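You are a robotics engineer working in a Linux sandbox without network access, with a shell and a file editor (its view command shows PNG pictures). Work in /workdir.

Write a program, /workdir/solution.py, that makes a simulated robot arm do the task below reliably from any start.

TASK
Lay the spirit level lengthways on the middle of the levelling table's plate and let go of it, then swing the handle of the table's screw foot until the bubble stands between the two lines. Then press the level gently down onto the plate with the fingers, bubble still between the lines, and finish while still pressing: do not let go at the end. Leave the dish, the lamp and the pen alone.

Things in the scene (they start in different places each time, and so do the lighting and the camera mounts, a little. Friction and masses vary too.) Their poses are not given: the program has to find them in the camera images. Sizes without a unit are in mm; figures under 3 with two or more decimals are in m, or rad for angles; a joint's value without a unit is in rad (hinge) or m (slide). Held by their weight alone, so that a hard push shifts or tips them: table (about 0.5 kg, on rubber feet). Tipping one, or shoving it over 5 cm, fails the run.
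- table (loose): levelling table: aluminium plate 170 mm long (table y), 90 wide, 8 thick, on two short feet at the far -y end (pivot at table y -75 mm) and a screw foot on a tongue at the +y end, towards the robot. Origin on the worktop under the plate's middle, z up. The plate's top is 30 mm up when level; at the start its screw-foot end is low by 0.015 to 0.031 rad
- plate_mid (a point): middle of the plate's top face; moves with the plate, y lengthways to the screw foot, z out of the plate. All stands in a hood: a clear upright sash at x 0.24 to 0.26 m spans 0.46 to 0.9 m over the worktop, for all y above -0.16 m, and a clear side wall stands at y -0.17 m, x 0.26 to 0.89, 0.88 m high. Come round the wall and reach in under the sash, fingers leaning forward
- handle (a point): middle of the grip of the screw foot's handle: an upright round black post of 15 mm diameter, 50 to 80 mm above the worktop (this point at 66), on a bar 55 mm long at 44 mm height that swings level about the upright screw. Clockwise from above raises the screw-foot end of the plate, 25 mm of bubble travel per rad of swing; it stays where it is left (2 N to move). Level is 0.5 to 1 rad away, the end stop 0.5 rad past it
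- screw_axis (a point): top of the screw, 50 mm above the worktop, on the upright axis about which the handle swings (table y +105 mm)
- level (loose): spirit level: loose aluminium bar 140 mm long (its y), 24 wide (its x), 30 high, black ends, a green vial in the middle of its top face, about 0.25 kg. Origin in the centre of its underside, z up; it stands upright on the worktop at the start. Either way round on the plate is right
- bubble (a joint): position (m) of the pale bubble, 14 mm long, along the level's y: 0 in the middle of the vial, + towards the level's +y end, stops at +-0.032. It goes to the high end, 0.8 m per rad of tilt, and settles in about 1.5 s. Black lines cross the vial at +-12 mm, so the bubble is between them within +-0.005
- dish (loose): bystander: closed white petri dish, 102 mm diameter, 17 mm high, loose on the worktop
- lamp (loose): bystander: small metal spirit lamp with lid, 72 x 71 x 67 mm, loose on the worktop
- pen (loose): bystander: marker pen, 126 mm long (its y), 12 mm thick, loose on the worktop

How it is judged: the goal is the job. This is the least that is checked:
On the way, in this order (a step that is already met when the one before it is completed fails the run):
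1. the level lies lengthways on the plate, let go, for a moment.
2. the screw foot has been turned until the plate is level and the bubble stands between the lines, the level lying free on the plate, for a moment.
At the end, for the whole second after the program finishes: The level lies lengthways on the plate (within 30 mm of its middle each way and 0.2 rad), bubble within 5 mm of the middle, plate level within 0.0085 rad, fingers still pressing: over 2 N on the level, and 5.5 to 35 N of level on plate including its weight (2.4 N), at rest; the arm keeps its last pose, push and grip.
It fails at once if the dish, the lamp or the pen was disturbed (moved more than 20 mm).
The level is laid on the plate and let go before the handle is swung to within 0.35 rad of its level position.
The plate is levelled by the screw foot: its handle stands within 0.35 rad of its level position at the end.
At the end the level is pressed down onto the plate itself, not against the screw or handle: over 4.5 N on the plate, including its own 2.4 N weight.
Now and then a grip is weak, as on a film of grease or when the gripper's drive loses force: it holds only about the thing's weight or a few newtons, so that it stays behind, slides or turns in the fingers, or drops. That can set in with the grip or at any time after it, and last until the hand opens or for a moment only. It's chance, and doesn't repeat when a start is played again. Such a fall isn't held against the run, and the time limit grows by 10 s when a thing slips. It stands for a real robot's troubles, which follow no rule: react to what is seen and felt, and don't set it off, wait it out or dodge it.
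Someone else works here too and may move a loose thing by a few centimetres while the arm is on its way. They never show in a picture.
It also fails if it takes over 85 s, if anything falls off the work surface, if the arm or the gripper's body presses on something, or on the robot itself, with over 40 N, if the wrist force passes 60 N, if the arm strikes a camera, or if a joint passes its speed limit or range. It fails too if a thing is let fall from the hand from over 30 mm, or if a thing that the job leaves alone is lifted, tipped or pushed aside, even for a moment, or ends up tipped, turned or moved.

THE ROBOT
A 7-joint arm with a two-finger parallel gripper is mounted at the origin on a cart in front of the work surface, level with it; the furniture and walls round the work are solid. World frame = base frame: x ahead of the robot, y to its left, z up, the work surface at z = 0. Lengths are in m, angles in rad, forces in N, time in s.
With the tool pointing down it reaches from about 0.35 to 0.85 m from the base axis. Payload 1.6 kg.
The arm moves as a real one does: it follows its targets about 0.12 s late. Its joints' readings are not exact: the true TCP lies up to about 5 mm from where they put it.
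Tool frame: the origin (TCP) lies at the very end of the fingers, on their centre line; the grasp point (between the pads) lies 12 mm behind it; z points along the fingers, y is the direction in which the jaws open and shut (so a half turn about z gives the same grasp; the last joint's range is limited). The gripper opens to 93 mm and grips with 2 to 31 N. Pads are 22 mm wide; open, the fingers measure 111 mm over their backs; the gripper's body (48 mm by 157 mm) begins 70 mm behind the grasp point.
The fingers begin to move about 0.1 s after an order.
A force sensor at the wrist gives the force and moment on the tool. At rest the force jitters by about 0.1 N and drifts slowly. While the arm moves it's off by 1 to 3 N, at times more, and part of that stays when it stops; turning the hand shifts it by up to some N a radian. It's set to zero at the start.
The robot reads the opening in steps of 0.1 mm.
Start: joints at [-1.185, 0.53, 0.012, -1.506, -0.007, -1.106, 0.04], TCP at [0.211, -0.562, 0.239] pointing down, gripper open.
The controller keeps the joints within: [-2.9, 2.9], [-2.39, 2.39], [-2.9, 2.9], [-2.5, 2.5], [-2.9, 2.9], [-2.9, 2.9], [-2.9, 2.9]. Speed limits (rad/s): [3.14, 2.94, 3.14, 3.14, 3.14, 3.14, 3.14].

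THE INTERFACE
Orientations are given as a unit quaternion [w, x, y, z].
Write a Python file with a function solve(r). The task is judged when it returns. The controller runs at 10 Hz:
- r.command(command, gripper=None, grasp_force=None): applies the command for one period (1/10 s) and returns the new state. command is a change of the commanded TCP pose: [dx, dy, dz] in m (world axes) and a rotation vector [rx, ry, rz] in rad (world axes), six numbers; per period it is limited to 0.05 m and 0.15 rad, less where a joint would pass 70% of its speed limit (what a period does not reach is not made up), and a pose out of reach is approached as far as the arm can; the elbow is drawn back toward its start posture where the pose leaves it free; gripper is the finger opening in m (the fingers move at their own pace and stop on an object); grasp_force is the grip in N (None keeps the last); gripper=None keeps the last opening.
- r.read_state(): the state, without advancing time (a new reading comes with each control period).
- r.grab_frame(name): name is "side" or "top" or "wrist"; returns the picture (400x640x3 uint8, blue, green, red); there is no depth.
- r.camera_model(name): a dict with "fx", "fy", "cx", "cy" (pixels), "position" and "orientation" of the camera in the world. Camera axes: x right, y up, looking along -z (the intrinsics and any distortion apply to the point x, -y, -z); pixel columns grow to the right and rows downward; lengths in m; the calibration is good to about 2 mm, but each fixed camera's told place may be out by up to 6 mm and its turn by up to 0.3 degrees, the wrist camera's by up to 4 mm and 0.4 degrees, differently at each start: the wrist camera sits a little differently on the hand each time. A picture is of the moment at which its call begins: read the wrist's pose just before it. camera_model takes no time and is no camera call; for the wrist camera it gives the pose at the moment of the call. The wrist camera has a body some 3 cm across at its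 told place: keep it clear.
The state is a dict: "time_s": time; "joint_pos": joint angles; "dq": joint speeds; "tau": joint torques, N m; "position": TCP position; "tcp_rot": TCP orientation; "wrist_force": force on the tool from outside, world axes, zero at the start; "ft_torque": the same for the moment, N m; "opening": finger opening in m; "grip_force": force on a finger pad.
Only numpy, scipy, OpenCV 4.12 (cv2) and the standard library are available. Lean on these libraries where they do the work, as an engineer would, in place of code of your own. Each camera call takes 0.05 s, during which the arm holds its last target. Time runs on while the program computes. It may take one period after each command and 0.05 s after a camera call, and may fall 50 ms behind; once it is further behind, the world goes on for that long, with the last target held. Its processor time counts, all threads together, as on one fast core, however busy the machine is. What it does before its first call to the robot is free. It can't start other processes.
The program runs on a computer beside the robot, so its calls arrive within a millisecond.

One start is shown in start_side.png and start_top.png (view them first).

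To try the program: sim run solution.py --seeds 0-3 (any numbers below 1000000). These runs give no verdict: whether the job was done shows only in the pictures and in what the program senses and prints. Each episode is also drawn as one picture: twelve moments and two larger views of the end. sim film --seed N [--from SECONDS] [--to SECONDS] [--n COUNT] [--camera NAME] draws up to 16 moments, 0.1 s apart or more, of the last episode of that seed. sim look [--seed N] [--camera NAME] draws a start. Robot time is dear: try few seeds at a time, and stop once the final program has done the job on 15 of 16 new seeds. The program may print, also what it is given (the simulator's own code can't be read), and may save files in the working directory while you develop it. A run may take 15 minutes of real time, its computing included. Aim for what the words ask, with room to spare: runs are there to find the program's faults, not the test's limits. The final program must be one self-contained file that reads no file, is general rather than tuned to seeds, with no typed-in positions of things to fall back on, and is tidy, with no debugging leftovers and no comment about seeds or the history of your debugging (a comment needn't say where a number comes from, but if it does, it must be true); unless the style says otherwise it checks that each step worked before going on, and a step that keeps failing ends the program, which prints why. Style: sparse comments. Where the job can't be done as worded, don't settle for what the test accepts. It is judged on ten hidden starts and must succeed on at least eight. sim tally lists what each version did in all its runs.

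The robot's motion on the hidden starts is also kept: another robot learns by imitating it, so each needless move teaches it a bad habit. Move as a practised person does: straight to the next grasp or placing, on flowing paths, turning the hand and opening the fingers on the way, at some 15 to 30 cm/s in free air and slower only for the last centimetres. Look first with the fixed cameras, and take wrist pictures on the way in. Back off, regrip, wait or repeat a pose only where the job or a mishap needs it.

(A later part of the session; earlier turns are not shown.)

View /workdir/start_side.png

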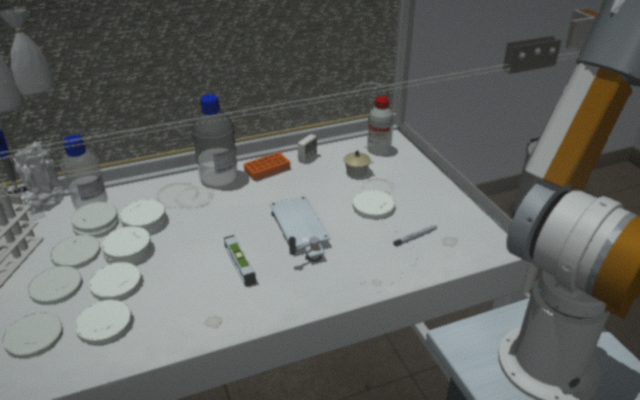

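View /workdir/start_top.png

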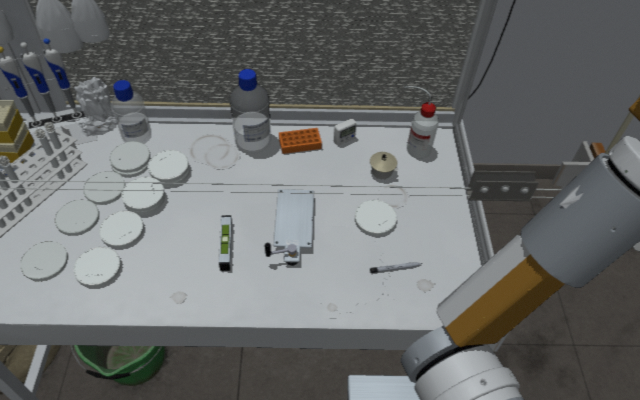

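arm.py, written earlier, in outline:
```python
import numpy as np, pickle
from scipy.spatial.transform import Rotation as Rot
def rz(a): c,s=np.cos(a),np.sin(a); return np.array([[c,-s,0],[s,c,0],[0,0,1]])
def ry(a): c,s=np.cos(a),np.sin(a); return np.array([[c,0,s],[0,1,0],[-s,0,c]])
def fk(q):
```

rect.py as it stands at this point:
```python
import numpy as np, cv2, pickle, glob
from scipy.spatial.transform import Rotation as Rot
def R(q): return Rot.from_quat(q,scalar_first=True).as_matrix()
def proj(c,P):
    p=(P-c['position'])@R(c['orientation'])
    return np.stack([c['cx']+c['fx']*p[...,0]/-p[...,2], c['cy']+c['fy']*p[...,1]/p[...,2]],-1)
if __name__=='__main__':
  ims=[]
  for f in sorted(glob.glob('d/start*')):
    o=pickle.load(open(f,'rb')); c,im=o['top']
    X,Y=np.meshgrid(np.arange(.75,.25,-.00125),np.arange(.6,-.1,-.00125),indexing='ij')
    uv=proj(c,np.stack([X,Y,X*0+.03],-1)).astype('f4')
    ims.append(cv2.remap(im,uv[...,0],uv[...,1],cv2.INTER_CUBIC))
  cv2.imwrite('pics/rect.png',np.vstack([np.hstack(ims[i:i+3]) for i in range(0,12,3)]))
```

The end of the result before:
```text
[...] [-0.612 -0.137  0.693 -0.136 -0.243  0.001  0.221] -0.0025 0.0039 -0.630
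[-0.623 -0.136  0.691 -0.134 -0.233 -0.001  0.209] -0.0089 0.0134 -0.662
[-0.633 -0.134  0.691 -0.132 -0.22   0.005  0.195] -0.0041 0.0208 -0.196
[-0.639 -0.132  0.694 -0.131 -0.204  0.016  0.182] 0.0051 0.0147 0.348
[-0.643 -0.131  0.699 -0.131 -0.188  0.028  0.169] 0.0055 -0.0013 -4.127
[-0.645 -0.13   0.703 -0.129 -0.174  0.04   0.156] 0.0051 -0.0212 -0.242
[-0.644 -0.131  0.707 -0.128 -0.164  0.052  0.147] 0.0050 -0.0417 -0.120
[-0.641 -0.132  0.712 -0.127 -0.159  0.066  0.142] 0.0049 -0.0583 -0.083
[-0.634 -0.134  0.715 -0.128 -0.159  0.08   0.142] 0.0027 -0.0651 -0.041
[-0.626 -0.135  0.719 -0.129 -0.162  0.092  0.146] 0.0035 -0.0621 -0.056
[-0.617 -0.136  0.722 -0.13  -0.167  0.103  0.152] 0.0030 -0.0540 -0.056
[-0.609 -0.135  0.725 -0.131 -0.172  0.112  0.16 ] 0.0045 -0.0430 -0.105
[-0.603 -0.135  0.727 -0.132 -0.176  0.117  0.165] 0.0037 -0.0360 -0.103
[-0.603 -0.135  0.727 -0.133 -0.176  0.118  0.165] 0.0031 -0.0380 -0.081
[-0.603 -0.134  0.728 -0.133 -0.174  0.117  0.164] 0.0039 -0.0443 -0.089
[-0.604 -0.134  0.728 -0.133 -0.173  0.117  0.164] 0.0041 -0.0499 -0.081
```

```bash
cd /workdir; cat > t.py <<'E'
from arm import *
L=pickle.load(open('d/kin.pk','rb'))
A=[];y=[]
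for a,b in zip(L,L[1:]):
    q=(a['joint_pos']+b['joint_pos'])/2; t,R,J,P,_=fk(q); n=np.linalg.svd(J)[2][-1]; n*=np.sign(n[2])
    d=b['joint_pos']-a['joint_pos']
    S=P[1];E=P[3];W=P[5]; u=(W-S)/np.linalg.norm(W-S); e=E-S; e-=u*(u@e); v=np.array([0,0,1.]); v-=u*(u@v)
    print(round(b['time_s'],1),'%.4f'%(n@d),'sw %.3f'%np.arctan2(u@np.cross(v,e),v@e),E, n*(Q0-q), d)
    A.append(np.r_[n*(Q0-q),n*d]);y.append(n@d)
A=np.array(A);y=np.array(y)
x=np.linalg.lstsq(A[:,:7],y,rcond=None)[0];print(x,np.std(A[:,:7]@x-y))
E
python3 t.py
```

```text
0.1 -0.0003 sw -0.236 [ 0.172 -0.204  0.712] [-0.    -0.     0.    -0.     0.    -0.     0.001] [-0.001 -0.003 -0.001 -0.006  0.001  0.004 -0.004]
0.2 -0.0001 sw -0.235 [ 0.169 -0.2    0.714] [-0.002 -0.002  0.003 -0.004  0.001 -0.     0.004] [-0.007 -0.019 -0.007 -0.036  0.004  0.015 -0.015]
0.3 0.0001 sw -0.236 [ 0.164 -0.192  0.72 ] [-0.006 -0.005  0.009 -0.01   0.003 -0.001  0.01 ] [-0.01  -0.028 -0.011 -0.046  0.005  0.018 -0.02 ]
0.4 0.0001 sw -0.237 [ 0.158 -0.182  0.727] [-0.011 -0.008  0.016 -0.017  0.004 -0.001  0.016] [-0.011 -0.028 -0.01  -0.044  0.005  0.018 -0.022]
0.5 -0.0001 sw -0.238 [ 0.151 -0.173  0.732] [-0.017 -0.012  0.024 -0.024  0.006 -0.002  0.023] [-0.011 -0.026 -0.01  -0.043  0.005  0.017 -0.023]
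0.6 -0.0003 sw -0.239 [ 0.146 -0.164  0.738] [-0.023 -0.015  0.031 -0.03   0.007 -0.002  0.03 ] [-0.012 -0.025 -0.01  -0.041  0.004  0.016 -0.024]
0.7 -0.0004 sw -0.240 [ 0.14  -0.155  0.743] [-0.03  -0.019  0.038 -0.035  0.008 -0.003  0.037] [-0.013 -0.024 -0.011 -0.039  0.004  0.015 -0.025]
0.8 -0.0004 sw -0.241 [ 0.134 -0.146  0.747] [-0.037 -0.022  0.046 -0.041  0.009 -0.003  0.044] [-0.013 -0.024 -0.011 -0.038  0.004  0.014 -0.026]
0.9 0.0004 sw -0.242 [ 0.129 -0.136  0.751] [-0.044 -0.026  0.054 -0.046  0.009 -0.003  0.049] [-0.009 -0.024 -0.012 -0.036  0.001  0.02  -0.018]
1.0 0.0001 sw -0.243 [ 0.126 -0.125  0.755] [-0.045 -0.03   0.062 -0.05   0.008 -0.004  0.05 ] [ 0.008 -0.027 -0.011 -0.032 -0.008  0.041  0.002]
1.1 -0.0011 sw -0.243 [ 0.123 -0.111  0.759] [-0.039 -0.034  0.07  -0.054  0.005 -0.004  0.046] [ 0.018 -0.028 -0.011 -0.03  -0.013  0.048  0.013]
1.2 -0.0016 sw -0.244 [ 0.121 -0.096  0.763] [-0.029 -0.037  0.078 -0.058  0.001 -0.005  0.04 ] [ 0.02  -0.028 -0.012 -0.03  -0.017  0.051  0.018]
1.3 -0.0019 sw -0.243 [ 0.118 -0.081  0.767] [-0.017 -0.041  0.087 -0.062 -0.004 -0.004  0.034] [ 0.022 -0.026 -0.013 -0.031 -0.02   0.052  0.023]
1.4 -0.0020 sw -0.243 [ 0.115 -0.066  0.769] [-0.004 -0.045  0.096 -0.065 -0.01  -0.003  0.026] [ 0.024 -0.025 -0.014 -0.031 -0.025  0.053  0.028]
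1.5 -0.0022 sw -0.242 [ 0.112 -0.052  0.772] [ 0.01  -0.048  0.105 -0.069 -0.017 -0.002  0.018] [ 0.025 -0.024 -0.015 -0.031 -0.03   0.054  0.034]
1.6 -0.0025 sw -0.241 [ 0.109 -0.039  0.774] [ 0.027 -0.051  0.116 -0.072 -0.024 -0.001  0.009] [ 0.028 -0.023 -0.016 -0.032 -0.038  0.054  0.041]
1.7 -0.0089 sw -0.239 [ 0.105 -0.027  0.776] [ 0.04  -0.053  0.125 -0.075 -0.029  0.     0.004] [ 0.013 -0.021 -0.013 -0.028 -0.007  0.046  0.   ]
1.8 -0.0041 sw -0.237 [ 0.1   -0.02   0.777] [ 0.029 -0.055  0.128 -0.076 -0.017 -0.003  0.015] [-0.051 -0.016  0.006 -0.007  0.098  0.02  -0.111]
1.9 0.0051 sw -0.234 [ 0.097 -0.021  0.777] [-0.013 -0.056  0.122 -0.076  0.009 -0.009  0.038] [-0.083 -0.009  0.013  0.002  0.14   0.001 -0.16 ]
2.0 0.0055 sw -0.232 [ 0.094 -0.027  0.778] [-0.069 -0.056  0.115 -0.075  0.035 -0.015  0.063] [-0.088 -0.003  0.01   0.007  0.15  -0.018 -0.173]
2.1 0.0051 sw -0.232 [ 0.091 -0.035  0.778] [-0.125 -0.056  0.11  -0.073  0.058 -0.021  0.086] [-0.086  0.002  0.005  0.009  0.144 -0.034 -0.168]
2.2 0.0050 sw -0.233 [ 0.088 -0.045  0.777] [-0.179 -0.055  0.109 -0.072  0.077 -0.025  0.104] [-0.083  0.009  0.001  0.01   0.129 -0.047 -0.154]
2.3 0.0049 sw -0.234 [ 0.084 -0.057  0.777] [-0.228 -0.054  0.109 -0.07   0.093 -0.028  0.121] [-0.073  0.015 -0.     0.013  0.096 -0.058 -0.136]
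2.4 0.0027 sw -0.236 [ 0.08  -0.071  0.776] [-0.265 -0.053  0.108 -0.067  0.103 -0.029  0.139] [-0.05   0.02   0.007  0.022  0.038 -0.065 -0.121]
2.5 0.0035 sw -0.238 [ 0.076 -0.085  0.774] [-0.289 -0.05   0.101 -0.065  0.11  -0.028  0.16 ] [-0.037  0.022  0.014  0.027  0.012 -0.065 -0.107]
2.6 0.0030 sw -0.238 [ 0.072 -0.098  0.772] [-0.306 -0.048  0.09  -0.062  0.114 -0.024  0.182] [-0.031  0.022  0.016  0.029 -0.    -0.063 -0.095]
2.7 0.0045 sw -0.238 [ 0.068 -0.111  0.77 ] [-0.319 -0.045  0.079 -0.059  0.117 -0.02   0.204] [-0.024  0.02   0.015  0.025 -0.007 -0.048 -0.069]
2.8 0.0037 sw -0.237 [ 0.065 -0.118  0.769] [-0.326 -0.043  0.071 -0.057  0.118 -0.018  0.218] [-0.009  0.007  0.007  0.007 -0.003 -0.015 -0.023]
2.9 0.0031 sw -0.236 [ 0.064 -0.12   0.769] [-0.329 -0.042  0.068 -0.057  0.118 -0.017  0.221] [-0.003 -0.001  0.003  0.    -0.001 -0.004 -0.005]
3.0 0.0039 sw -0.235 [ 0.064 -0.12   0.769] [-0.331 -0.042  0.065 -0.057  0.117 -0.016  0.22 ] [-0.002 -0.002  0.003  0.    -0.001 -0.001 -0.001]
3.1 0.0041 sw -0.234 [ 0.064 -0.12   0.769] [-0.333 -0.042  0.063 -0.057  0.116 -0.016  0.22 ] [-0.003 -0.     0.003  0.    -0.001  0.    -0.   ]
[ 0.17  -0.468 -0.158  0.263 -0.044 -0.941  0.252] 0.0011310357968481244
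```

```bash
cd /workdir; cat >> t.py <<'E'
import itertools
res=[]
for k in (1,2,3,4):
  for S in itertools.combinations([i for i in range(14) if i!=9],k):
    x=np.linalg.lstsq(A[:,S],y,rcond=None)[0]; res.append((k,np.sqrt(np.mean((A[:,S]@x-y)**2)),S,x))
for k in (1,2,3,4):
  for r in sorted([r for r in res if r[0]==k],key=lambda r:r[1])[:4]: print(r)
E
python3 t.py | tail -16
```

```text
(1, np.float64(0.0022017095960116164), (4,), array([0.04]))
(1, np.float64(0.0023749406135289263), (5,), array([-0.172]))
(1, np.float64(0.002424542716407322), (0,), array([-0.014]))
(1, np.float64(0.0024394541069940475), (7,), array([0.095]))
(2, np.float64(0.001509725028246432), (0, 4), array([0.079, 0.25 ]))
(2, np.float64(0.0018692236342238353), (2, 5), array([-0.028, -0.3  ]))
(2, np.float64(0.0018742651944336755), (4, 7), array([0.029, 0.055]))
(2, np.float64(0.0018912762340744422), (4, 11), array([ 0.035, -0.108]))
(3, np.float64(0.0012480200832405495), (1, 2, 7), array([-0.459, -0.229,  0.095]))
(3, np.float64(0.0013733261259354962), (0, 4, 12), array([0.089, 0.288, 0.433]))
(3, np.float64(0.0013855970829417953), (0, 4, 6), array([0.133, 0.323, 0.043]))
(3, np.float64(0.0014436733595205367), (2, 6, 7), array([-0.028,  0.025,  0.099]))
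(4, np.float64(0.001187666991571278), (1, 2, 7, 13), array([-0.447, -0.221,  0.161,  0.137]))
(4, np.float64(0.0012075709272524183), (1, 2, 7, 11), array([-0.422, -0.212,  0.139,  0.099]))
(4, np.float64(0.0012148982636228834), (0, 1, 2, 4), array([ 0.106, -0.531, -0.236,  0.276]))
(4, np.float64(0.0012265366324134214), (1, 2, 5, 7), array([-0.39 , -0.2  , -0.051,  0.085]))
```

```bash
cd /workdir; cat > t.py <<'E'
from arm import *
from rect import *
o=pickle.load(open('d/start_27355851.pk','rb'))
t,R_,J,P,Rs=fk(Q0); pts=np.vstack([P,t]); ims=[]
for n in('side','top'):
    c,im=o[n]; im=cv2.resize(im,None,fx=2,fy=2,interpolation=cv2.INTER_CUBIC)
    uv=(proj(c,pts)*2).astype(int)
    cv2.polylines(im,[uv],False,(0,0,255),1)
    for p in list(pts[:5])+[(P[2]+P[3])/2,P[2]*.25+P[3]*.75]:
        d=-((p-c['position'])@R(c['orientation']))[2]
        cv2.circle(im,tuple((proj(c,p)*2).astype(int)),int(2*c['fx']*.06/d),(0,255,0),1)
    ims.append(im[:,640:])
cv2.imwrite('pics/t.png',np.hstack(ims))
for k in (0,.1):
  q=Q0.copy(); p,Rt=fk(q)[:2]; i=0
  for c,n in (([-.012,.012,0,0,0,0],8),([0,0,-.005,-.05,0,.05],10),([-.01,0,.01,0,.06,0],8)):
    for _ in range(n):
        p=p+c[:3]; Rt=Rot.from_rotvec(c[3:]).as_matrix()@Rt; q=step(q,p,Rt,k); i+=1
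        if i>17: print(k,i,q,fk(q)[3][3])
E
python3 t.py
```

View /workdir/pics/t.png

```text
0 18 [-1.241  0.237 -0.038 -2.302 -0.093 -0.109 -0.484] [ 0.116 -0.085  0.766]
0 19 [-1.088  0.247 -0.197 -2.267 -0.163 -0.158 -0.427] [ 0.13  -0.071  0.765]
0 20 [-0.963  0.258 -0.325 -2.238 -0.235 -0.204 -0.367] [ 0.141 -0.058  0.764]
0 21 [-0.861  0.268 -0.427 -2.215 -0.305 -0.25  -0.312] [ 0.15  -0.047  0.762]
0 22 [-0.777  0.278 -0.509 -2.195 -0.369 -0.296 -0.265] [ 0.156 -0.038  0.761]
0 23 [-0.708  0.287 -0.576 -2.178 -0.429 -0.341 -0.226] [ 0.162 -0.03   0.76 ]
0 24 [-0.649  0.296 -0.631 -2.163 -0.484 -0.386 -0.193] [ 0.167 -0.023  0.758]
0 25 [-0.6    0.306 -0.678 -2.15  -0.535 -0.429 -0.167] [ 0.172 -0.017  0.757]
0 26 [-0.558  0.315 -0.719 -2.138 -0.582 -0.471 -0.146] [ 0.176 -0.012  0.756]
0.1 18 [-1.244  0.236 -0.035 -2.304 -0.102 -0.109 -0.476] [ 0.116 -0.085  0.766]
0.1 19 [-1.095  0.245 -0.19  -2.269 -0.177 -0.157 -0.413] [ 0.129 -0.071  0.765]
0.1 20 [-0.974  0.255 -0.313 -2.242 -0.255 -0.203 -0.348] [ 0.14  -0.058  0.764]
0.1 21 [-0.877  0.263 -0.408 -2.22  -0.333 -0.25  -0.287] [ 0.147 -0.048  0.763]
0.1 22 [-0.801  0.269 -0.481 -2.202 -0.407 -0.297 -0.232] [ 0.152 -0.039  0.762]
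0.1 23 [-0.742  0.273 -0.536 -2.187 -0.477 -0.345 -0.183] [ 0.156 -0.031  0.762]
0.1 24 [-0.696  0.276 -0.576 -2.175 -0.545 -0.394 -0.141] [ 0.158 -0.024  0.761]
0.1 25 [-0.662  0.276 -0.603 -2.165 -0.61  -0.444 -0.104] [ 0.159 -0.019  0.761]
0.1 26 [-0.638  0.275 -0.62  -2.157 -0.673 -0.495 -0.071] [ 0.159 -0.015  0.761]
```

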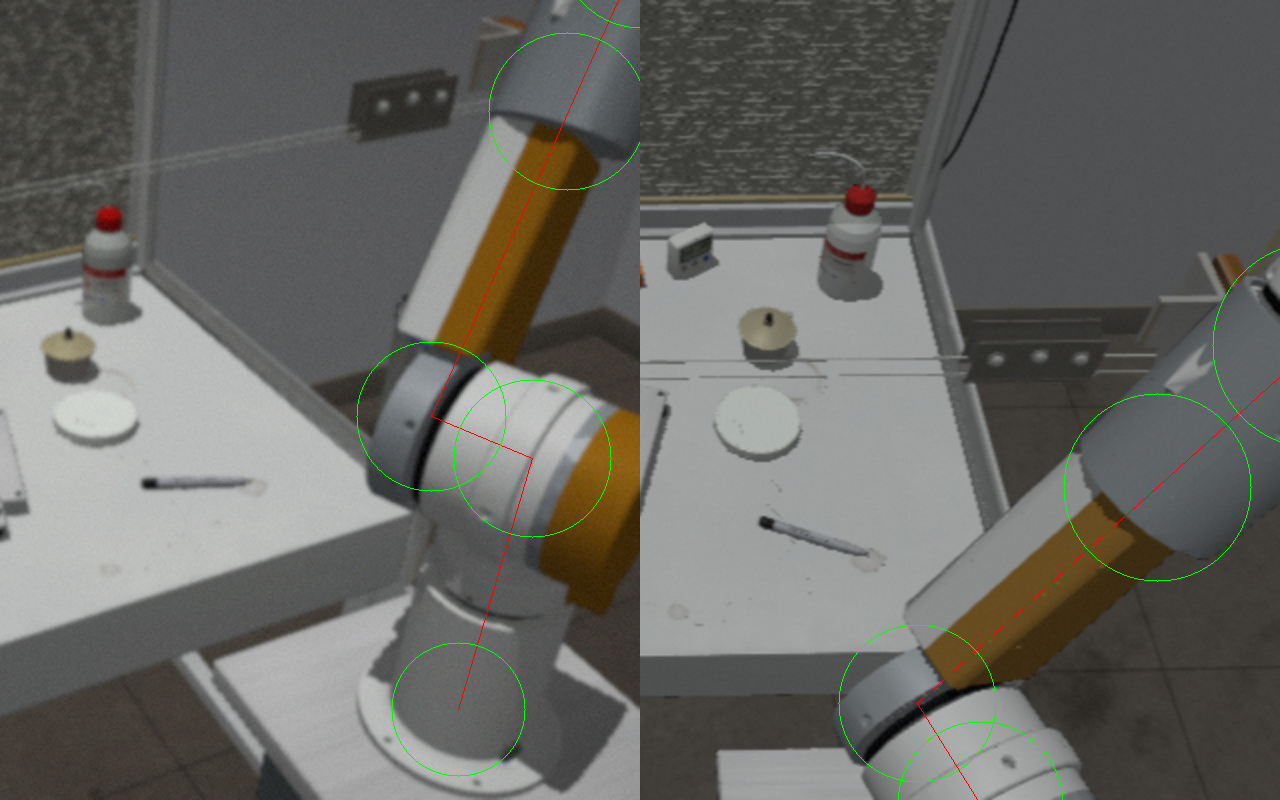

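```bash
cd /workdir; which gcc cc; cat > varm.py <<'E'
import numpy as np
from arm import AX,OFF,Q0,LIM,VM,FL,Rot
def rot(a,ax):
    c,s=np.cos(a),np.sin(a); R=np.zeros(a.shape+(3,3))
    i,j,k={'z':(0,1,2),'y':(2,0,1),'x':(1,2,0)}[ax]
    R[...,i,i]=c;R[...,j,j]=c;R[...,i,j]=-s;R[...,j,i]=s;R[...,k,k]=1; return R
def vfk(q):
    n=len(q);R=np.tile(np.eye(3),(n,1,1));p=np.zeros((n,3));P=[];Rs=[];Z=[]
    for i in range(7):
        p=p+R@OFF[i]; R=R@(rot(q[:,i],'z') if i%2==0 else rot(q[:,i]*AX[i,1],'y')); P.append(p);Rs.append(R);Z.append(R@AX[i])
    t=p+R@OFF[7];P=np.stack(P,1);Z=np.stack(Z,1)
    return t,R@FL,np.concatenate([np.cross(Z,t[:,None]-P),Z],2).transpose(0,2,1),P,Rs
def hand(yaw,lean,roll=0):
    yaw,lean,roll=np.broadcast_arrays(*map(np.asarray,(yaw,lean,roll)))
    return rot(yaw*1.,'z')@rot(-lean*1.,'y')@np.diag([1.,-1,-1])@rot(roll*1.,'z')
def vstep(q,p,R,k,W=np.ones(7),it=2):
    for i in range(it):
        t,Rt,J,_,_=vfk(q); E=R@Rt.transpose(0,2,1)
        e=np.concatenate([p-t,.5*np.stack([E[:,2,1]-E[:,1,2],E[:,0,2]-E[:,2,0],E[:,1,0]-E[:,0,1]],1)],1)
        Jp=J.transpose(0,2,1)@np.linalg.inv(J@J.transpose(0,2,1)+1e-5*np.eye(6))
        d=(Jp@e[...,None])[...,0]
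        if i==0: d+=((np.eye(7)-Jp@J)@(k*W*(Q0-q))[...,None])[...,0]
        q=q+d
    return q
def box(p,lo,hi):
    d=np.maximum(lo-p,p-hi); return np.linalg.norm(np.maximum(d,0),axis=-1)+np.minimum(d.max(-1),0)
BOX=[(np.array([.24,-.17,.46]),np.array([.26,2,.9])),(np.array([.26,-.18,-.1]),np.array([.89,-.16,.88])),(np.array([.23,-.3,.42]),np.array([.27,-.13,.5]))]
def spheres(q):
    t,R,J,P,Rs=vfk(q); S={}
    lin=lambda a,b,n:np.stack([a+(b-a)*u for u in np.linspace(0,1,n)],1)
    S['upper']=(lin(P[:,2],P[:,3],10),.062)
    y=Rs[2][:,:,1]; S['drum']=(lin(P[:,3]-.06*y,P[:,3]+.045*y,3),.075)
    S['fore']=(lin(P[:,4],P[:,5],12),.052)
    y=Rs[4][:,:,1]; S['wrist']=(lin(P[:,6],P[:,5]+.03*y,3),.055)
    S['hand']=(lin(P[:,6],t-.13*R[:,:,2],5),.045)
    S['body']=(np.concatenate([lin(t-z*R[:,:,2]-.06*R[:,:,1],t-z*R[:,:,2]+.06*R[:,:,1],3) for z in(.1,.14)],1),.03)
    S['cam']=((t+R@np.array([.082,.011,-.1515]))[:,None],.025)
    S['fing']=(lin(t-.045*R[:,:,1],t+.045*R[:,:,1],2),.013)
    return S,P
def clear(q,self_=True):
    S,P=spheres(q); out={}
    for n,(p,r) in S.items():
        out[n]=np.min([box(p,*b).min(1) for b in BOX],0)-r
        if self_ and n in('hand','body','fing','cam','wrist'):
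            y=np.stack([-np.sin(q[:,0]),np.cos(q[:,0]),0*q[:,0]],1)
            B=np.concatenate([S['upper'][0][:,:7],np.stack([P[:,1]+y*u for u in(-.1,-.05,0,.05)]+[P[:,1]*u for u in(0,.25,.5,.75)],1)],1)
            out['s_'+n]=np.linalg.norm(p[:,:,None]-B[:,None],axis=-1).min((1,2))-r-.075
    return out
if __name__=='__main__':
  for name,p,yaw in(('level',[.52,.41,.016],.25),('level',[.52,.41,.016],0),('plate',[.54,.24,.045],0),('plate',[.54,.24,.045],-.28),('plate',[.47,.24,.045],0),('push',[.32,.29,.07],0),('push',[.47,.29,.07],-.1)):
    for lean in(.6,.7,.8,.9,1.):
      o=''
      for k in(0,.2):
        q=np.array([[.8,.8,0,-2.2,0,-.3,0.]]); 
        t,R=vfk(q)[:2]; R1=hand([yaw],[lean]); rv=Rot.from_matrix(R1@R.transpose(0,2,1)).as_rotvec()
        for u in np.minimum(np.linspace(0,3,60),1): q=vstep(q,t+(np.array([p])-t)*u,Rot.from_rotvec(rv*u).as_matrix()@R,k)
        c=clear(q); m=min(c,key=lambda n:c[n][0]); o+=f' {np.round(q[0],2)} {m} {c[m][0]:.3f}'
      print(name,p,yaw,lean,o)
E
python3 varm.py
```

```text
level [0.52, 0.41, 0.016] 0.25 0.6  [ 1.13  0.95 -0.43 -1.84  0.31  0.09  0.39] fore -0.027 [ 1.11  0.94 -0.42 -1.82  0.49  0.07  0.19] fore -0.032
level [0.52, 0.41, 0.016] 0.25 0.7  [ 1.17  0.99 -0.45 -1.88  0.39  0.23  0.36] fore -0.008 [ 1.08  0.93 -0.33 -1.87  0.73  0.25 -0.06] fore -0.033
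level [0.52, 0.41, 0.016] 0.25 0.8  [ 1.2   1.02 -0.45 -1.92  0.48  0.38  0.32] fore 0.008 [ 0.86  0.87  0.01 -1.95  0.89  0.57 -0.35] drum -0.070
level [0.52, 0.41, 0.016] 0.25 0.9  [ 1.22  1.06 -0.43 -1.95  0.55  0.53  0.29] fore 0.024 [ 0.81  0.9   0.11 -2.01  0.82  0.78 -0.29] drum -0.079
level [0.52, 0.41, 0.016] 0.25 1.0  [ 1.22  1.1  -0.4  -1.97  0.62  0.69  0.27] fore 0.032 [ 0.81  0.95  0.15 -2.05  0.76  0.96 -0.23] drum -0.067
level [0.52, 0.41, 0.016] 0 0.6  [ 1.29  1.08 -0.63 -1.73  0.38 -0.1   0.67] fore 0.014 [ 1.29  1.08 -0.64 -1.72  0.42 -0.11  0.63] fore 0.014
level [0.52, 0.41, 0.016] 0 0.7  [ 1.36  1.15 -0.71 -1.75  0.48 -0.01  0.66] fore 0.050 [ 1.36  1.15 -0.71 -1.74  0.57 -0.03  0.57] fore 0.049
level [0.52, 0.41, 0.016] 0 0.8  [ 1.43  1.22 -0.76 -1.77  0.59  0.06  0.64] fore 0.087 [ 1.43  1.22 -0.76 -1.76  0.72  0.05  0.5 ] fore 0.082
level [0.52, 0.41, 0.016] 0 0.9  [ 1.49  1.3  -0.81 -1.78  0.72  0.13  0.61] fore 0.124 [ 1.47  1.27 -0.79 -1.76  0.91  0.14  0.39] fore 0.112
level [0.52, 0.41, 0.016] 0 1.0  [ 1.54  1.38 -0.85 -1.78  0.86  0.2   0.55] fore 0.160 [ 0.9   0.96  0.11 -1.89  1.16  0.94 -0.36] drum -0.077
plate [0.54, 0.24, 0.045] 0 0.6  [ 0.92  0.84 -0.43 -2.03  0.35  0.17  0.34] fore -0.058 [ 0.88  0.82 -0.38 -2.01  0.59  0.16  0.07] fore -0.060
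plate [0.54, 0.24, 0.045] 0 0.7  [ 0.96  0.88 -0.44 -2.07  0.42  0.32  0.33] fore -0.054 [ 0.75  0.77 -0.17 -2.08  0.83  0.39 -0.22] drum -0.071
plate [0.54, 0.24, 0.045] 0 0.8  [ 0.99  0.92 -0.43 -2.11  0.49  0.48  0.32] fore -0.046 [ 0.64  0.77  0.02 -2.15  0.83  0.65 -0.24] drum -0.073
plate [0.54, 0.24, 0.045] 0 0.9  [ 1.01  0.96 -0.41 -2.15  0.55  0.64  0.32] fore -0.038 [ 0.63  0.82  0.08 -2.2   0.78  0.85 -0.17] drum -0.081
plate [0.54, 0.24, 0.045] 0 1.0  [ 1.02  1.02 -0.38 -2.17  0.61  0.8   0.32] fore -0.030 [ 0.64  0.88  0.1  -2.23  0.75  1.03 -0.09] drum -0.070
plate [0.54, 0.24, 0.045] -0.28 0.6  [ 1.13  0.99 -0.67 -1.9   0.45 -0.06  0.64] fore -0.037 [ 1.13  0.99 -0.68 -1.9   0.51 -0.07  0.58] fore -0.037
plate [0.54, 0.24, 0.045] -0.28 0.7  [ 1.2   1.06 -0.73 -1.93  0.54  0.03  0.63] fore -0.009 [ 1.2   1.06 -0.74 -1.91  0.65  0.02  0.51] fore -0.011
plate [0.54, 0.24, 0.045] -0.28 0.8  [ 1.27  1.14 -0.78 -1.94  0.64  0.11  0.62] fore 0.022 [ 1.26  1.12 -0.77 -1.93  0.8   0.1   0.44] fore 0.015
plate [0.54, 0.24, 0.045] -0.28 0.9  [ 1.33  1.22 -0.81 -1.95  0.75  0.18  0.6 ] fore 0.056 [ 1.22  1.09 -0.67 -1.94  1.17  0.28  0.06] fore 0.007
plate [0.54, 0.24, 0.045] -0.28 1.0  [ 1.38  1.3  -0.84 -1.95  0.88  0.25  0.56] fore 0.091 [ 0.77  0.89  0.03 -2.05  1.2   0.93 -0.23] drum -0.069
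plate [0.47, 0.24, 0.045] 0 0.6  [ 1.04  0.81 -0.44 -2.17  0.43  0.25  0.36] fore -0.032 [ 0.91  0.74 -0.28 -2.16  0.81  0.28 -0.1 ] fore -0.053
plate [0.47, 0.24, 0.045] 0 0.7  [ 1.08  0.85 -0.43 -2.21  0.5   0.4   0.35] fore -0.012 [ 0.71  0.71  0.02 -2.25  0.92  0.58 -0.25] drum -0.069
plate [0.47, 0.24, 0.045] 0 0.8  [ 1.11  0.9  -0.41 -2.25  0.57  0.56  0.35] fore 0.001 [ 0.7   0.75  0.09 -2.3   0.87  0.78 -0.15] drum -0.085
plate [0.47, 0.24, 0.045] 0 0.9  [ 1.13  0.96 -0.38 -2.28  0.63  0.72  0.36] fore 0.013 [ 0.73  0.82  0.1  -2.34  0.84  0.96 -0.06] drum -0.075
plate [0.47, 0.24, 0.045] 0 1.0  [ 1.14  1.02 -0.35 -2.3   0.7   0.88  0.39] drum 0.015 [ 0.78  0.89  0.09 -2.36  0.83  1.13  0.03] drum -0.070
push [0.32, 0.29, 0.07] 0 0.6  [ 1.63  0.84 -0.68 -2.27  0.62  0.11  0.57] wrist 0.113 [ 1.61  0.83 -0.67 -2.25  0.81  0.1   0.36] fore 0.111
push [0.32, 0.29, 0.07] 0 0.7  [ 1.7   0.91 -0.7  -2.29  0.74  0.2   0.54] wrist 0.142 [ 0.93  0.6   0.25 -2.39  1.34  0.78 -0.3 ] drum 0.006
push [0.32, 0.29, 0.07] 0 0.8  [ 1.75  0.97 -0.69 -2.3   0.87  0.3   0.5 ] s_wrist 0.143 [ 1.03  0.67  0.2  -2.41  1.29  0.89 -0.15] drum 0.021
push [0.32, 0.29, 0.07] 0 0.9  [ 1.78  1.03 -0.66 -2.31  1.    0.41  0.46] s_wrist 0.140 [ 1.14  0.75  0.15 -2.41  1.26  1.   -0.02] drum 0.039
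push [0.32, 0.29, 0.07] 0 1.0  [ 1.79  1.08 -0.6  -2.31  1.12  0.53  0.42] s_wrist 0.140 [ 1.23  0.83  0.1  -2.41  1.26  1.1   0.09] drum 0.060
push [0.47, 0.29, 0.07] -0.1 0.6  [ 1.29  0.9  -0.67 -2.02  0.44 -0.01  0.59] fore 0.001 [ 1.29  0.9  -0.68 -2.01  0.54 -0.02  0.48] fore -0.001
push [0.47, 0.29, 0.07] -0.1 0.7  [ 1.36  0.96 -0.71 -2.05  0.53  0.1   0.57] fore 0.032 [ 1.35  0.95 -0.71 -2.03  0.71  0.08  0.37] fore 0.024
push [0.47, 0.29, 0.07] -0.1 0.8  [ 1.42  1.03 -0.74 -2.07  0.64  0.2   0.54] fore 0.060 [ 1.34  0.94 -0.64 -2.05  1.    0.24  0.1 ] fore 0.032
push [0.47, 0.29, 0.07] -0.1 0.9  [ 1.47  1.09 -0.75 -2.08  0.75  0.29  0.51] fore 0.088 [ 0.83  0.75  0.11 -2.18  1.19  0.86 -0.3 ] drum -0.053
push [0.47, 0.29, 0.07] -0.1 1.0  [ 1.5   1.15 -0.74 -2.09  0.87  0.4   0.47] fore 0.114 [ 0.89  0.81  0.08 -2.19  1.14  0.99 -0.18] drum -0.049
which: no gcc in (/usr/local/sbin:/usr/local/bin:/usr/sbin:/usr/bin:/sbin:/bin)
which: no cc in (/usr/local/sbin:/usr/local/bin:/usr/sbin:/usr/bin:/sbin:/bin)
```

```bash
cd /workdir; cat > probe3.py <<'E'
import numpy as np, cv2, pickle
from scipy.spatial.transform import Rotation as Rot
def hand(yaw,lean,roll=0): return Rot.from_euler('ZYXZ'[:2],[yaw,-lean])*Rot.from_rotvec([np.pi,0,0])*Rot.from_rotvec([0,0,roll])
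def pol(r,a,z): return np.array([r*np.cos(a),r*np.sin(a),z])
W=[(pol(.6,-1.9,.24),hand(-1.9,0),14,12),(pol(.6,-1.9,.24),hand(-1.9,0,1.2),10,12),(pol(.66,-1.9,.24),hand(-1.9,.9),14,12),(pol(.62,-2.1,.2),hand(-2.6,.9),12,20),(pol(.3,-1.9,.3),hand(-1.9,.2),20,15)]
def solve(r):
    s=r.read_state(); L=[s]; p=s['position']; R=Rot.from_quat(s['tcp_rot'],scalar_first=True)
    for p1,R1,n,m in W:
        c=np.r_[p1-p,(R1*R.inv()).as_rotvec()]; u=np.diff((1-np.cos(np.linspace(0,np.pi,n+5)))/2)
        for f in list(u)+[0]*m:
            s=r.command(c*f); s['cmd']=c*f; L.append(s)
            pickle.dump(L,open('/workdir/d/kin2.pk','wb'))
        p,R=p1,R1
    for n in('side','top'): cv2.imwrite('/workdir/pics/k_%s.png'%n,r.grab_frame(n))
E
cat > t.py <<'E'
from varm import *
from probe3 import W
for k in(0,.1):
  q=Q0[None];p,R=vfk(q)[:2]
  for p1,R1,n,m in W:
    rv=Rot.from_matrix(R1.as_matrix()@R[0].T).as_rotvec(); mn=9
    for u in list(np.linspace(0,1,n+5))+[1]*m:
        q=vstep(q,p+(p1-p)*u,Rot.from_rotvec(rv*u).as_matrix()@R,k); c=clear(q); mn=min(mn,min(v[0] for v in c.values()))
    p,R=p1[None],R1.as_matrix()[None]; print(k,q,mn)
E
python3 t.py
```

```text
0 [[-1.742  0.574 -0.2   -1.456  0.12  -1.124 -0.062]] -0.04365127022658522
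0 [[-1.588  0.658 -0.483 -1.395  0.314 -1.164  0.991]] 0.08775572563439524
0 [[-1.714  0.447 -0.179 -2.093 -0.098  0.293  0.17 ]] 0.03623495917935039
0 [[-1.225  0.85  -0.875 -1.953  0.614  0.1    0.287]] 0.0012606404043588454
0 [[-0.119  0.235 -1.635 -2.108  0.266 -0.865  0.014]] -0.05669733120400434
0.1 [[-1.749  0.571 -0.187 -1.459  0.112 -1.123 -0.056]] -0.04365127022658522
0.1 [[-1.607  0.645 -0.445 -1.403  0.286 -1.157  1.012]] 0.0896193534998363
0.1 [[-1.757  0.433 -0.121 -2.093 -0.021  0.281  0.08 ]] 0.036121150372370445
0.1 [[-1.221  0.855 -0.878 -1.958  0.559  0.103  0.347]] -0.000668771044453044
0.1 [[-1.294 -0.164 -0.409 -2.204 -0.133 -0.896  0.268]] -0.05324483388430806
```

```bash
cd /workdir; sed -i 's/(pol(.3,-1.9,.3),hand(-1.9,.2),20,15)/(pol(.4,-1.9,.33),hand(-1.9,.3),16,12)/' probe3.py; python3 t.py | tail -1; sim run probe3.py --seeds 0
cat > t2.py <<'E'
from arm import *
L=pickle.load(open('d/kin2.pk','rb'))
for a,b in zip(L[:-1:2],L[2::2]):
    q=(a['joint_pos']+b['joint_pos'])/2; t,R,J,P,_=fk(q); n=np.linalg.svd(J)[2][-1]; n*=np.sign(n[2])
    d=(b['joint_pos']-a['joint_pos'])/2
    S=P[1];E=P[3];W=P[5]; u=(W-S)/np.linalg.norm(W-S); e=E-S; e-=u*(u@e); v=np.array([0,0,1.]); v-=u*(u@v)
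    print(round(b['time_s'],1),'*' if abs(b['cmd']).max()>0 else ' ','%.4f %.3f'%(n@d,n@(Q0-q)),'sw %.3f'%np.arctan2(u@np.cross(v,e),v@e),q, n)
E
python3 t2.py
```

```text
0.1 [[-1.326 -0.001 -0.477 -2.016 -0.04  -0.828  0.12 ]] -0.044057026815081696
seed 0: stopped at 13.18 s: the arm or the gripper's body pressed on something with over 40 N (arm upper2 on sash_c1) (13.18 s)
  peaks (forces smoothed over 0.04 s; joint_speed as a share of its limit): {'wrist_N': 7.97, 'joint_speed': 0.43}
seed 0 drawn, picture: /workdir/pics/film_17_0.png
1 run
0.2 * 0.0001 -0.000 sw -0.236 [-1.186  0.529  0.011 -1.507 -0.006 -1.105  0.04 ] [-0.45  -0.125  0.7   -0.16  -0.394  0.031  0.332]
0.4 * -0.0001 -0.000 sw -0.240 [-1.201  0.523  0.002 -1.518 -0.001 -1.1    0.037] [-0.452 -0.127  0.7   -0.159 -0.392  0.032  0.331]
0.6 * 0.0010 -0.001 sw -0.249 [-1.241  0.511 -0.02  -1.541  0.011 -1.09   0.03 ] [-0.457 -0.131  0.699 -0.158 -0.388  0.034  0.331]
0.8 * 0.0021 -0.005 sw -0.263 [-1.307  0.497 -0.053 -1.566  0.028 -1.079  0.016] [-0.46  -0.138  0.698 -0.156 -0.384  0.038  0.33 ]
1.0 * 0.0036 -0.011 sw -0.278 [-1.394  0.49  -0.088 -1.581  0.047 -1.072 -0.002] [-0.46  -0.146  0.696 -0.155 -0.384  0.042  0.331]
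1.2 * 0.0052 -0.019 sw -0.295 [-1.494  0.495 -0.12  -1.576  0.064 -1.074 -0.021] [-0.455 -0.152  0.694 -0.153 -0.39   0.047  0.333]
1.4 * 0.0066 -0.026 sw -0.311 [-1.594  0.511 -0.143 -1.551  0.078 -1.084 -0.035] [-0.444 -0.158  0.692 -0.153 -0.401  0.052  0.336]
1.6 * 0.0078 -0.034 sw -0.323 [-1.681  0.533 -0.155 -1.516  0.087 -1.098 -0.041] [-0.431 -0.16   0.69  -0.154 -0.413  0.055  0.338]
1.8 * 0.0076 -0.043 sw -0.329 [-1.741  0.551 -0.156 -1.485  0.09  -1.111 -0.041] [-0.422 -0.161  0.69  -0.154 -0.421  0.057  0.339]
2.0   0.0088 -0.058 sw -0.327 [-1.769  0.559 -0.148 -1.471  0.087 -1.118 -0.036] [-0.419 -0.159  0.69  -0.155 -0.424  0.057  0.339]
2.2   0.0079 -0.076 sw -0.321 [-1.779  0.559 -0.136 -1.469  0.081 -1.119 -0.031] [-0.421 -0.157  0.691 -0.156 -0.423  0.055  0.338]
2.4   0.0077 -0.093 sw -0.315 [-1.785  0.556 -0.126 -1.471  0.074 -1.118 -0.025] [-0.423 -0.155  0.692 -0.156 -0.421  0.053  0.338]
2.6   0.0070 -0.109 sw -0.309 [-1.792  0.554 -0.116 -1.474  0.068 -1.117 -0.02 ] [-0.426 -0.152  0.693 -0.156 -0.419  0.051  0.337]
2.8   0.0065 -0.124 sw -0.304 [-1.798  0.552 -0.107 -1.476  0.062 -1.116 -0.016] [-0.428 -0.15   0.693 -0.157 -0.417  0.05   0.337]
3.0   0.0060 -0.138 sw -0.299 [-1.803  0.55  -0.098 -1.478  0.057 -1.116 -0.012] [-0.429 -0.148  0.694 -0.157 -0.415  0.048  0.336]
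3.2 * 0.0064 -0.151 sw -0.295 [-1.807  0.549 -0.092 -1.48   0.053 -1.115  0.002] [-0.431 -0.147  0.694 -0.157 -0.414  0.047  0.336]
3.4 * 0.0068 -0.163 sw -0.299 [-1.804  0.549 -0.098 -1.479  0.057 -1.115  0.063] [-0.43  -0.148  0.694 -0.157 -0.415  0.048  0.336]
3.6 * 0.0067 -0.173 sw -0.314 [-1.788  0.555 -0.125 -1.474  0.073 -1.117  0.204] [-0.424 -0.154  0.692 -0.156 -0.42   0.053  0.338]
3.8 * 0.0088 -0.183 sw -0.339 [-1.762  0.565 -0.168 -1.464  0.099 -1.12   0.411] [-0.414 -0.164  0.689 -0.154 -0.429  0.06   0.34 ]
4.0 * 0.0113 -0.197 sw -0.367 [-1.734  0.576 -0.214 -1.454  0.128 -1.125  0.643] [-0.403 -0.174  0.685 -0.152 -0.438  0.069  0.343]
4.2 * 0.0136 -0.218 sw -0.390 [-1.712  0.586 -0.252 -1.445  0.152 -1.129  0.857] [-0.393 -0.182  0.682 -0.15  -0.446  0.076  0.345]
4.4 * 0.0146 -0.244 sw -0.403 [-1.701  0.592 -0.271 -1.441  0.164 -1.131  1.012] [-0.388 -0.186  0.681 -0.149 -0.45   0.08   0.346]
4.6   0.0146 -0.273 sw -0.401 [-1.702  0.592 -0.268 -1.44   0.163 -1.132  1.088] [-0.388 -0.186  0.681 -0.149 -0.45   0.079  0.346]
4.8   0.0147 -0.304 sw -0.391 [-1.711  0.587 -0.252 -1.443  0.152 -1.13   1.112] [-0.393 -0.182  0.683 -0.15  -0.446  0.076  0.345]
5.0   0.0132 -0.334 sw -0.379 [-1.722  0.582 -0.233 -1.447  0.14  -1.128  1.122] [-0.398 -0.178  0.684 -0.151 -0.443  0.073  0.344]
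5.2   0.0123 -0.361 sw -0.369 [-1.732  0.578 -0.215 -1.451  0.129 -1.126  1.131] [-0.402 -0.174  0.685 -0.152 -0.439  0.069  0.343]
5.4   0.0114 -0.386 sw -0.359 [-1.742  0.574 -0.199 -1.455  0.119 -1.125  1.139] [-0.406 -0.171  0.687 -0.153 -0.436  0.066  0.342]
5.6   0.0106 -0.410 sw -0.349 [-1.751  0.57  -0.184 -1.458  0.109 -1.123  1.147] [-0.41  -0.167  0.688 -0.154 -0.433  0.063  0.341]
5.8 * 0.0100 -0.432 sw -0.341 [-1.758  0.565 -0.17  -1.464  0.097 -1.116  1.15 ] [-0.413 -0.164  0.688 -0.154 -0.431  0.06   0.341]
6.0 * 0.0091 -0.459 sw -0.331 [-1.754  0.553 -0.161 -1.487  0.071 -1.077  1.136] [-0.418 -0.161  0.683 -0.154 -0.432  0.053  0.344]
6.2 * 0.0074 -0.492 sw -0.321 [-1.733  0.528 -0.158 -1.542  0.02  -0.98   1.093] [-0.424 -0.157  0.669 -0.154 -0.442  0.039  0.356]
6.4 * 0.0040 -0.532 sw -0.311 [-1.695  0.493 -0.167 -1.63  -0.055 -0.819  1.026] [-0.425 -0.151  0.639 -0.152 -0.468  0.021  0.382]
6.6 * 0.0005 -0.588 sw -0.309 [-1.647  0.461 -0.194 -1.742 -0.151 -0.604  0.95 ] [-0.403 -0.142  0.574 -0.147 -0.524  0.005  0.437]
6.8 * -0.0047 -0.689 sw -0.320 [-1.595  0.446 -0.25  -1.859 -0.255 -0.351  0.871] [-0.315 -0.115  0.424 -0.132 -0.626  0.007  0.546]
7.0 * -0.0118 -0.830 sw -0.349 [-1.544  0.458 -0.333 -1.958 -0.335 -0.09   0.78 ] [-0.1   -0.038  0.11  -0.092 -0.714  0.053  0.674]
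7.2 * 0.0256 0.878 sw -0.377 [-1.521  0.485 -0.395 -2.028 -0.367  0.134  0.663] [-0.136 -0.069  0.222  0.038  0.656 -0.119 -0.694]
7.4 * 0.0386 0.809 sw -0.382 [-1.538  0.502 -0.402 -2.07  -0.362  0.279  0.547] [-0.258 -0.13   0.389  0.006  0.562 -0.15  -0.654]
7.6   0.0407 0.706 sw -0.368 [-1.57   0.501 -0.375 -2.087 -0.337  0.335  0.464] [-0.301 -0.144  0.441 -0.006  0.522 -0.152 -0.632]
7.8   0.0375 0.610 sw -0.350 [-1.596  0.491 -0.341 -2.09  -0.3    0.337  0.409] [-0.309 -0.139  0.445 -0.007  0.52  -0.143 -0.63 ]
8.0   0.0338 0.525 sw -0.334 [-1.618  0.482 -0.309 -2.091 -0.262  0.328  0.364] [-0.31  -0.131  0.439 -0.006  0.527 -0.132 -0.632]
8.2   0.0305 0.449 sw -0.320 [-1.638  0.474 -0.281 -2.091 -0.228  0.319  0.323] [-0.309 -0.125  0.433 -0.005  0.533 -0.123 -0.634]
8.4   0.0276 0.381 sw -0.308 [-1.656  0.467 -0.256 -2.091 -0.197  0.312  0.286] [-0.31  -0.119  0.429 -0.004  0.538 -0.116 -0.636]
8.6   0.0251 0.320 sw -0.297 [-1.673  0.461 -0.234 -2.092 -0.169  0.306  0.252] [-0.31  -0.114  0.425 -0.004  0.541 -0.109 -0.637]
8.8 * 0.0235 0.262 sw -0.289 [-1.683  0.457 -0.218 -2.092 -0.136  0.301  0.221] [-0.309 -0.11   0.42  -0.003  0.545 -0.102 -0.639]
9.0 * 0.0208 0.208 sw -0.298 [-1.666  0.461 -0.235 -2.089 -0.073  0.297  0.187] [-0.301 -0.111  0.406  0.001  0.551 -0.091 -0.648]
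9.2 * 0.0169 0.154 sw -0.334 [-1.604  0.485 -0.306 -2.08   0.041  0.293  0.154] [-0.28  -0.116  0.376  0.009  0.562 -0.073 -0.667]
9.4 * 0.0123 0.096 sw -0.398 [-1.51   0.531 -0.418 -2.063  0.187  0.281  0.134] [-0.242 -0.124  0.326  0.021  0.579 -0.05  -0.694]
9.6 * 0.0054 0.033 sw -0.484 [-1.41   0.599 -0.548 -2.038  0.335  0.256  0.138] [-0.191 -0.127  0.26   0.034  0.601 -0.028 -0.719]
9.8 * -0.0035 -0.023 sw -0.584 [-1.326  0.681 -0.673 -2.01   0.459  0.215  0.17 ] [-0.135 -0.118  0.186  0.046  0.626 -0.018 -0.735]
10.0 * -0.0119 -0.060 sw -0.680 [-1.268  0.761 -0.776 -1.984  0.542  0.165  0.222] [-0.088 -0.097  0.116  0.055  0.648 -0.022 -0.739]
10.2 * -0.0178 -0.067 sw -0.750 [-1.237  0.822 -0.843 -1.965  0.578  0.125  0.278] [-0.059 -0.074  0.068  0.06   0.663 -0.033 -0.736]
10.4   -0.0198 -0.044 sw -0.782 [-1.224  0.849 -0.872 -1.958  0.576  0.106  0.322] [-0.047 -0.063  0.048  0.063  0.67  -0.041 -0.733]
10.6   -0.0187 -0.005 sw -0.789 [-1.22   0.855 -0.879 -1.958  0.554  0.103  0.354] [-0.044 -0.06   0.045  0.064  0.671 -0.045 -0.732]
10.8   -0.0171 0.034 sw -0.792 [-1.219  0.858 -0.881 -1.96   0.53   0.104  0.38 ] [-0.043 -0.061  0.046  0.065  0.672 -0.047 -0.731]
11.0   -0.0155 0.070 sw -0.794 [-1.217  0.861 -0.883 -1.962  0.508  0.106  0.404] [-0.043 -0.061  0.048  0.066  0.672 -0.048 -0.731]
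11.2   -0.0141 0.103 sw -0.796 [-1.216  0.863 -0.884 -1.964  0.488  0.107  0.426] [-0.043 -0.062  0.049  0.067  0.672 -0.05  -0.731]
11.4   -0.0128 0.133 sw -0.798 [-1.214  0.864 -0.886 -1.966  0.47   0.109  0.446] [-0.042 -0.062  0.051  0.067  0.672 -0.051 -0.73 ]
11.6   -0.0117 0.161 sw -0.799 [-1.213  0.866 -0.887 -1.968  0.453  0.11   0.463] [-0.042 -0.062  0.052  0.067  0.672 -0.052 -0.73 ]
11.8   -0.0106 0.186 sw -0.800 [-1.212  0.867 -0.888 -1.969  0.438  0.111  0.48 ] [-0.042 -0.063  0.053  0.068  0.672 -0.053 -0.73 ]
12.0   -0.0097 0.208 sw -0.802 [-1.212  0.868 -0.889 -1.971  0.425  0.112  0.494] [-0.042 -0.063  0.054  0.068  0.672 -0.054 -0.73 ]
12.2   -0.0088 0.229 sw -0.803 [-1.211  0.87  -0.89  -1.972  0.412  0.113  0.508] [-0.042 -0.064  0.056  0.068  0.672 -0.055 -0.729]
12.4 * -0.0081 0.248 sw -0.802 [-1.21   0.868 -0.891 -1.975  0.398  0.113  0.518] [-0.041 -0.063  0.056  0.069  0.672 -0.057 -0.729]
12.6 * -0.0070 0.260 sw -0.785 [-1.207  0.842 -0.886 -1.987  0.369  0.104  0.513] [-0.039 -0.058  0.051  0.07   0.675 -0.061 -0.727]
12.8 * -0.0056 0.257 sw -0.739 [-1.2    0.772 -0.875 -2.013  0.316  0.072  0.486] [-0.03  -0.039  0.031  0.074  0.684 -0.07  -0.72 ]
13.0 * 0.0051 -0.226 sw -0.671 [-1.186  0.664 -0.861 -2.042  0.244  0.007  0.438] [ 0.006  0.002  0.014 -0.079 -0.696  0.079  0.709]
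```

View /workdir/pics/film_17_0.png

```bash
cd /workdir; cat > t2.py <<'E'
from arm import *
import itertools
L=pickle.load(open('d/kin2.pk','rb'))
for s in L[-4:]:
    q=s['joint_pos'];print(s['time_s'],q,fk(q)[3][3],fk(q)[4][2][:,1],s['tau'])
A=[];y=[]
for a,b,c in zip(L,L[1:],L[2:]):
    if 'cmd' not in a or abs(a['cmd']).max()>0 or abs(c['cmd']).max()>0: continue
    q=c['joint_pos']; J=fk(q)[2]; n=np.linalg.svd(J)[2][-1]
    A.append(n*(Q0-q));y.append(n@(c['joint_pos']-b['joint_pos']))
A=np.array(A);y=np.array(y)
for k in (1,2,3,4,7):
  res=[]
  for S in itertools.combinations(range(7),k):
    x=np.linalg.lstsq(A[:,S],y,rcond=None)[0]; res.append((k,np.sqrt(np.mean((A[:,S]@x-y)**2)),S,x))
  for r in sorted(res,key=lambda r:r[1])[:2]: print(r)
E
python3 t2.py
```

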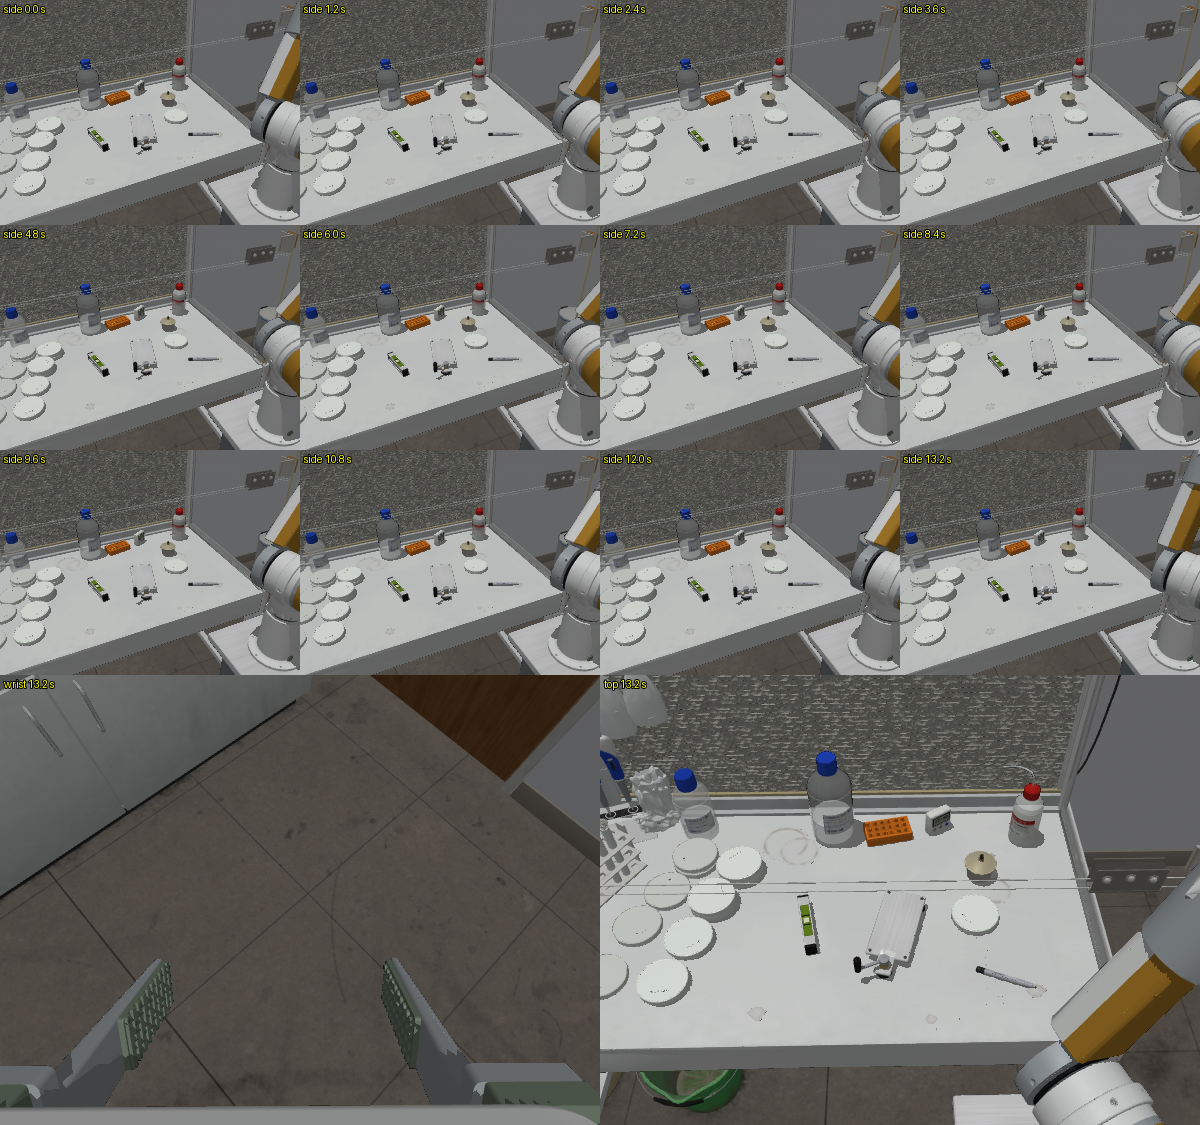

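```text
12.8 [-1.195  0.726 -0.868 -2.028  0.283  0.05   0.466] [ 0.199 -0.28   0.654] [ 0.811 -0.294 -0.506] [  3.1   -39.721  -5.322   4.298  -0.626   0.669  -0.042]
12.9 [-1.188  0.667 -0.861 -2.043  0.245  0.012  0.439] [ 0.193 -0.258  0.672] [ 0.827 -0.309 -0.469] [  3.125 -36.233  -4.941   4.971  -0.61    0.647  -0.036]
13.0 [-1.178  0.603 -0.855 -2.056  0.204 -0.037  0.409] [ 0.186 -0.232  0.692] [ 0.844 -0.322 -0.428] [  3.115 -32.081  -4.319   5.511  -0.612   0.645  -0.057]
13.1 [-1.165  0.535 -0.849 -2.066  0.164 -0.096  0.378] [ 0.177 -0.203  0.71 ] [ 0.862 -0.332 -0.383] [  2.941 -27.637  -3.627   6.083  -0.632   0.575  -0.026]
(1, np.float64(0.012607110974489856), (4,), array([0.061]))
(1, np.float64(0.013976038532118344), (2,), array([0.106]))
(2, np.float64(0.0036333255090102174), (1, 2), array([-1.052,  0.156]))
(2, np.float64(0.004407428008535991), (4, 5), array([0.07 , 0.135]))
(3, np.float64(0.0004311562562734318), (2, 4, 5), array([0.055, 0.067, 0.094]))
(3, np.float64(0.0008547971741112371), (3, 4, 5), array([0.596, 0.119, 0.109]))
(4, np.float64(0.00016499450698617064), (2, 3, 4, 5), array([0.038, 0.197, 0.084, 0.098]))
(4, np.float64(0.0002163027659059239), (1, 2, 4, 5), array([0.203, 0.04 , 0.08 , 0.104]))
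(7, np.float64(0.0001008390674138668), (0, 1, 2, 3, 4, 5, 6), array([-0.002,  0.181,  0.033,  0.059,  0.084,  0.105,  0.   ]))
```

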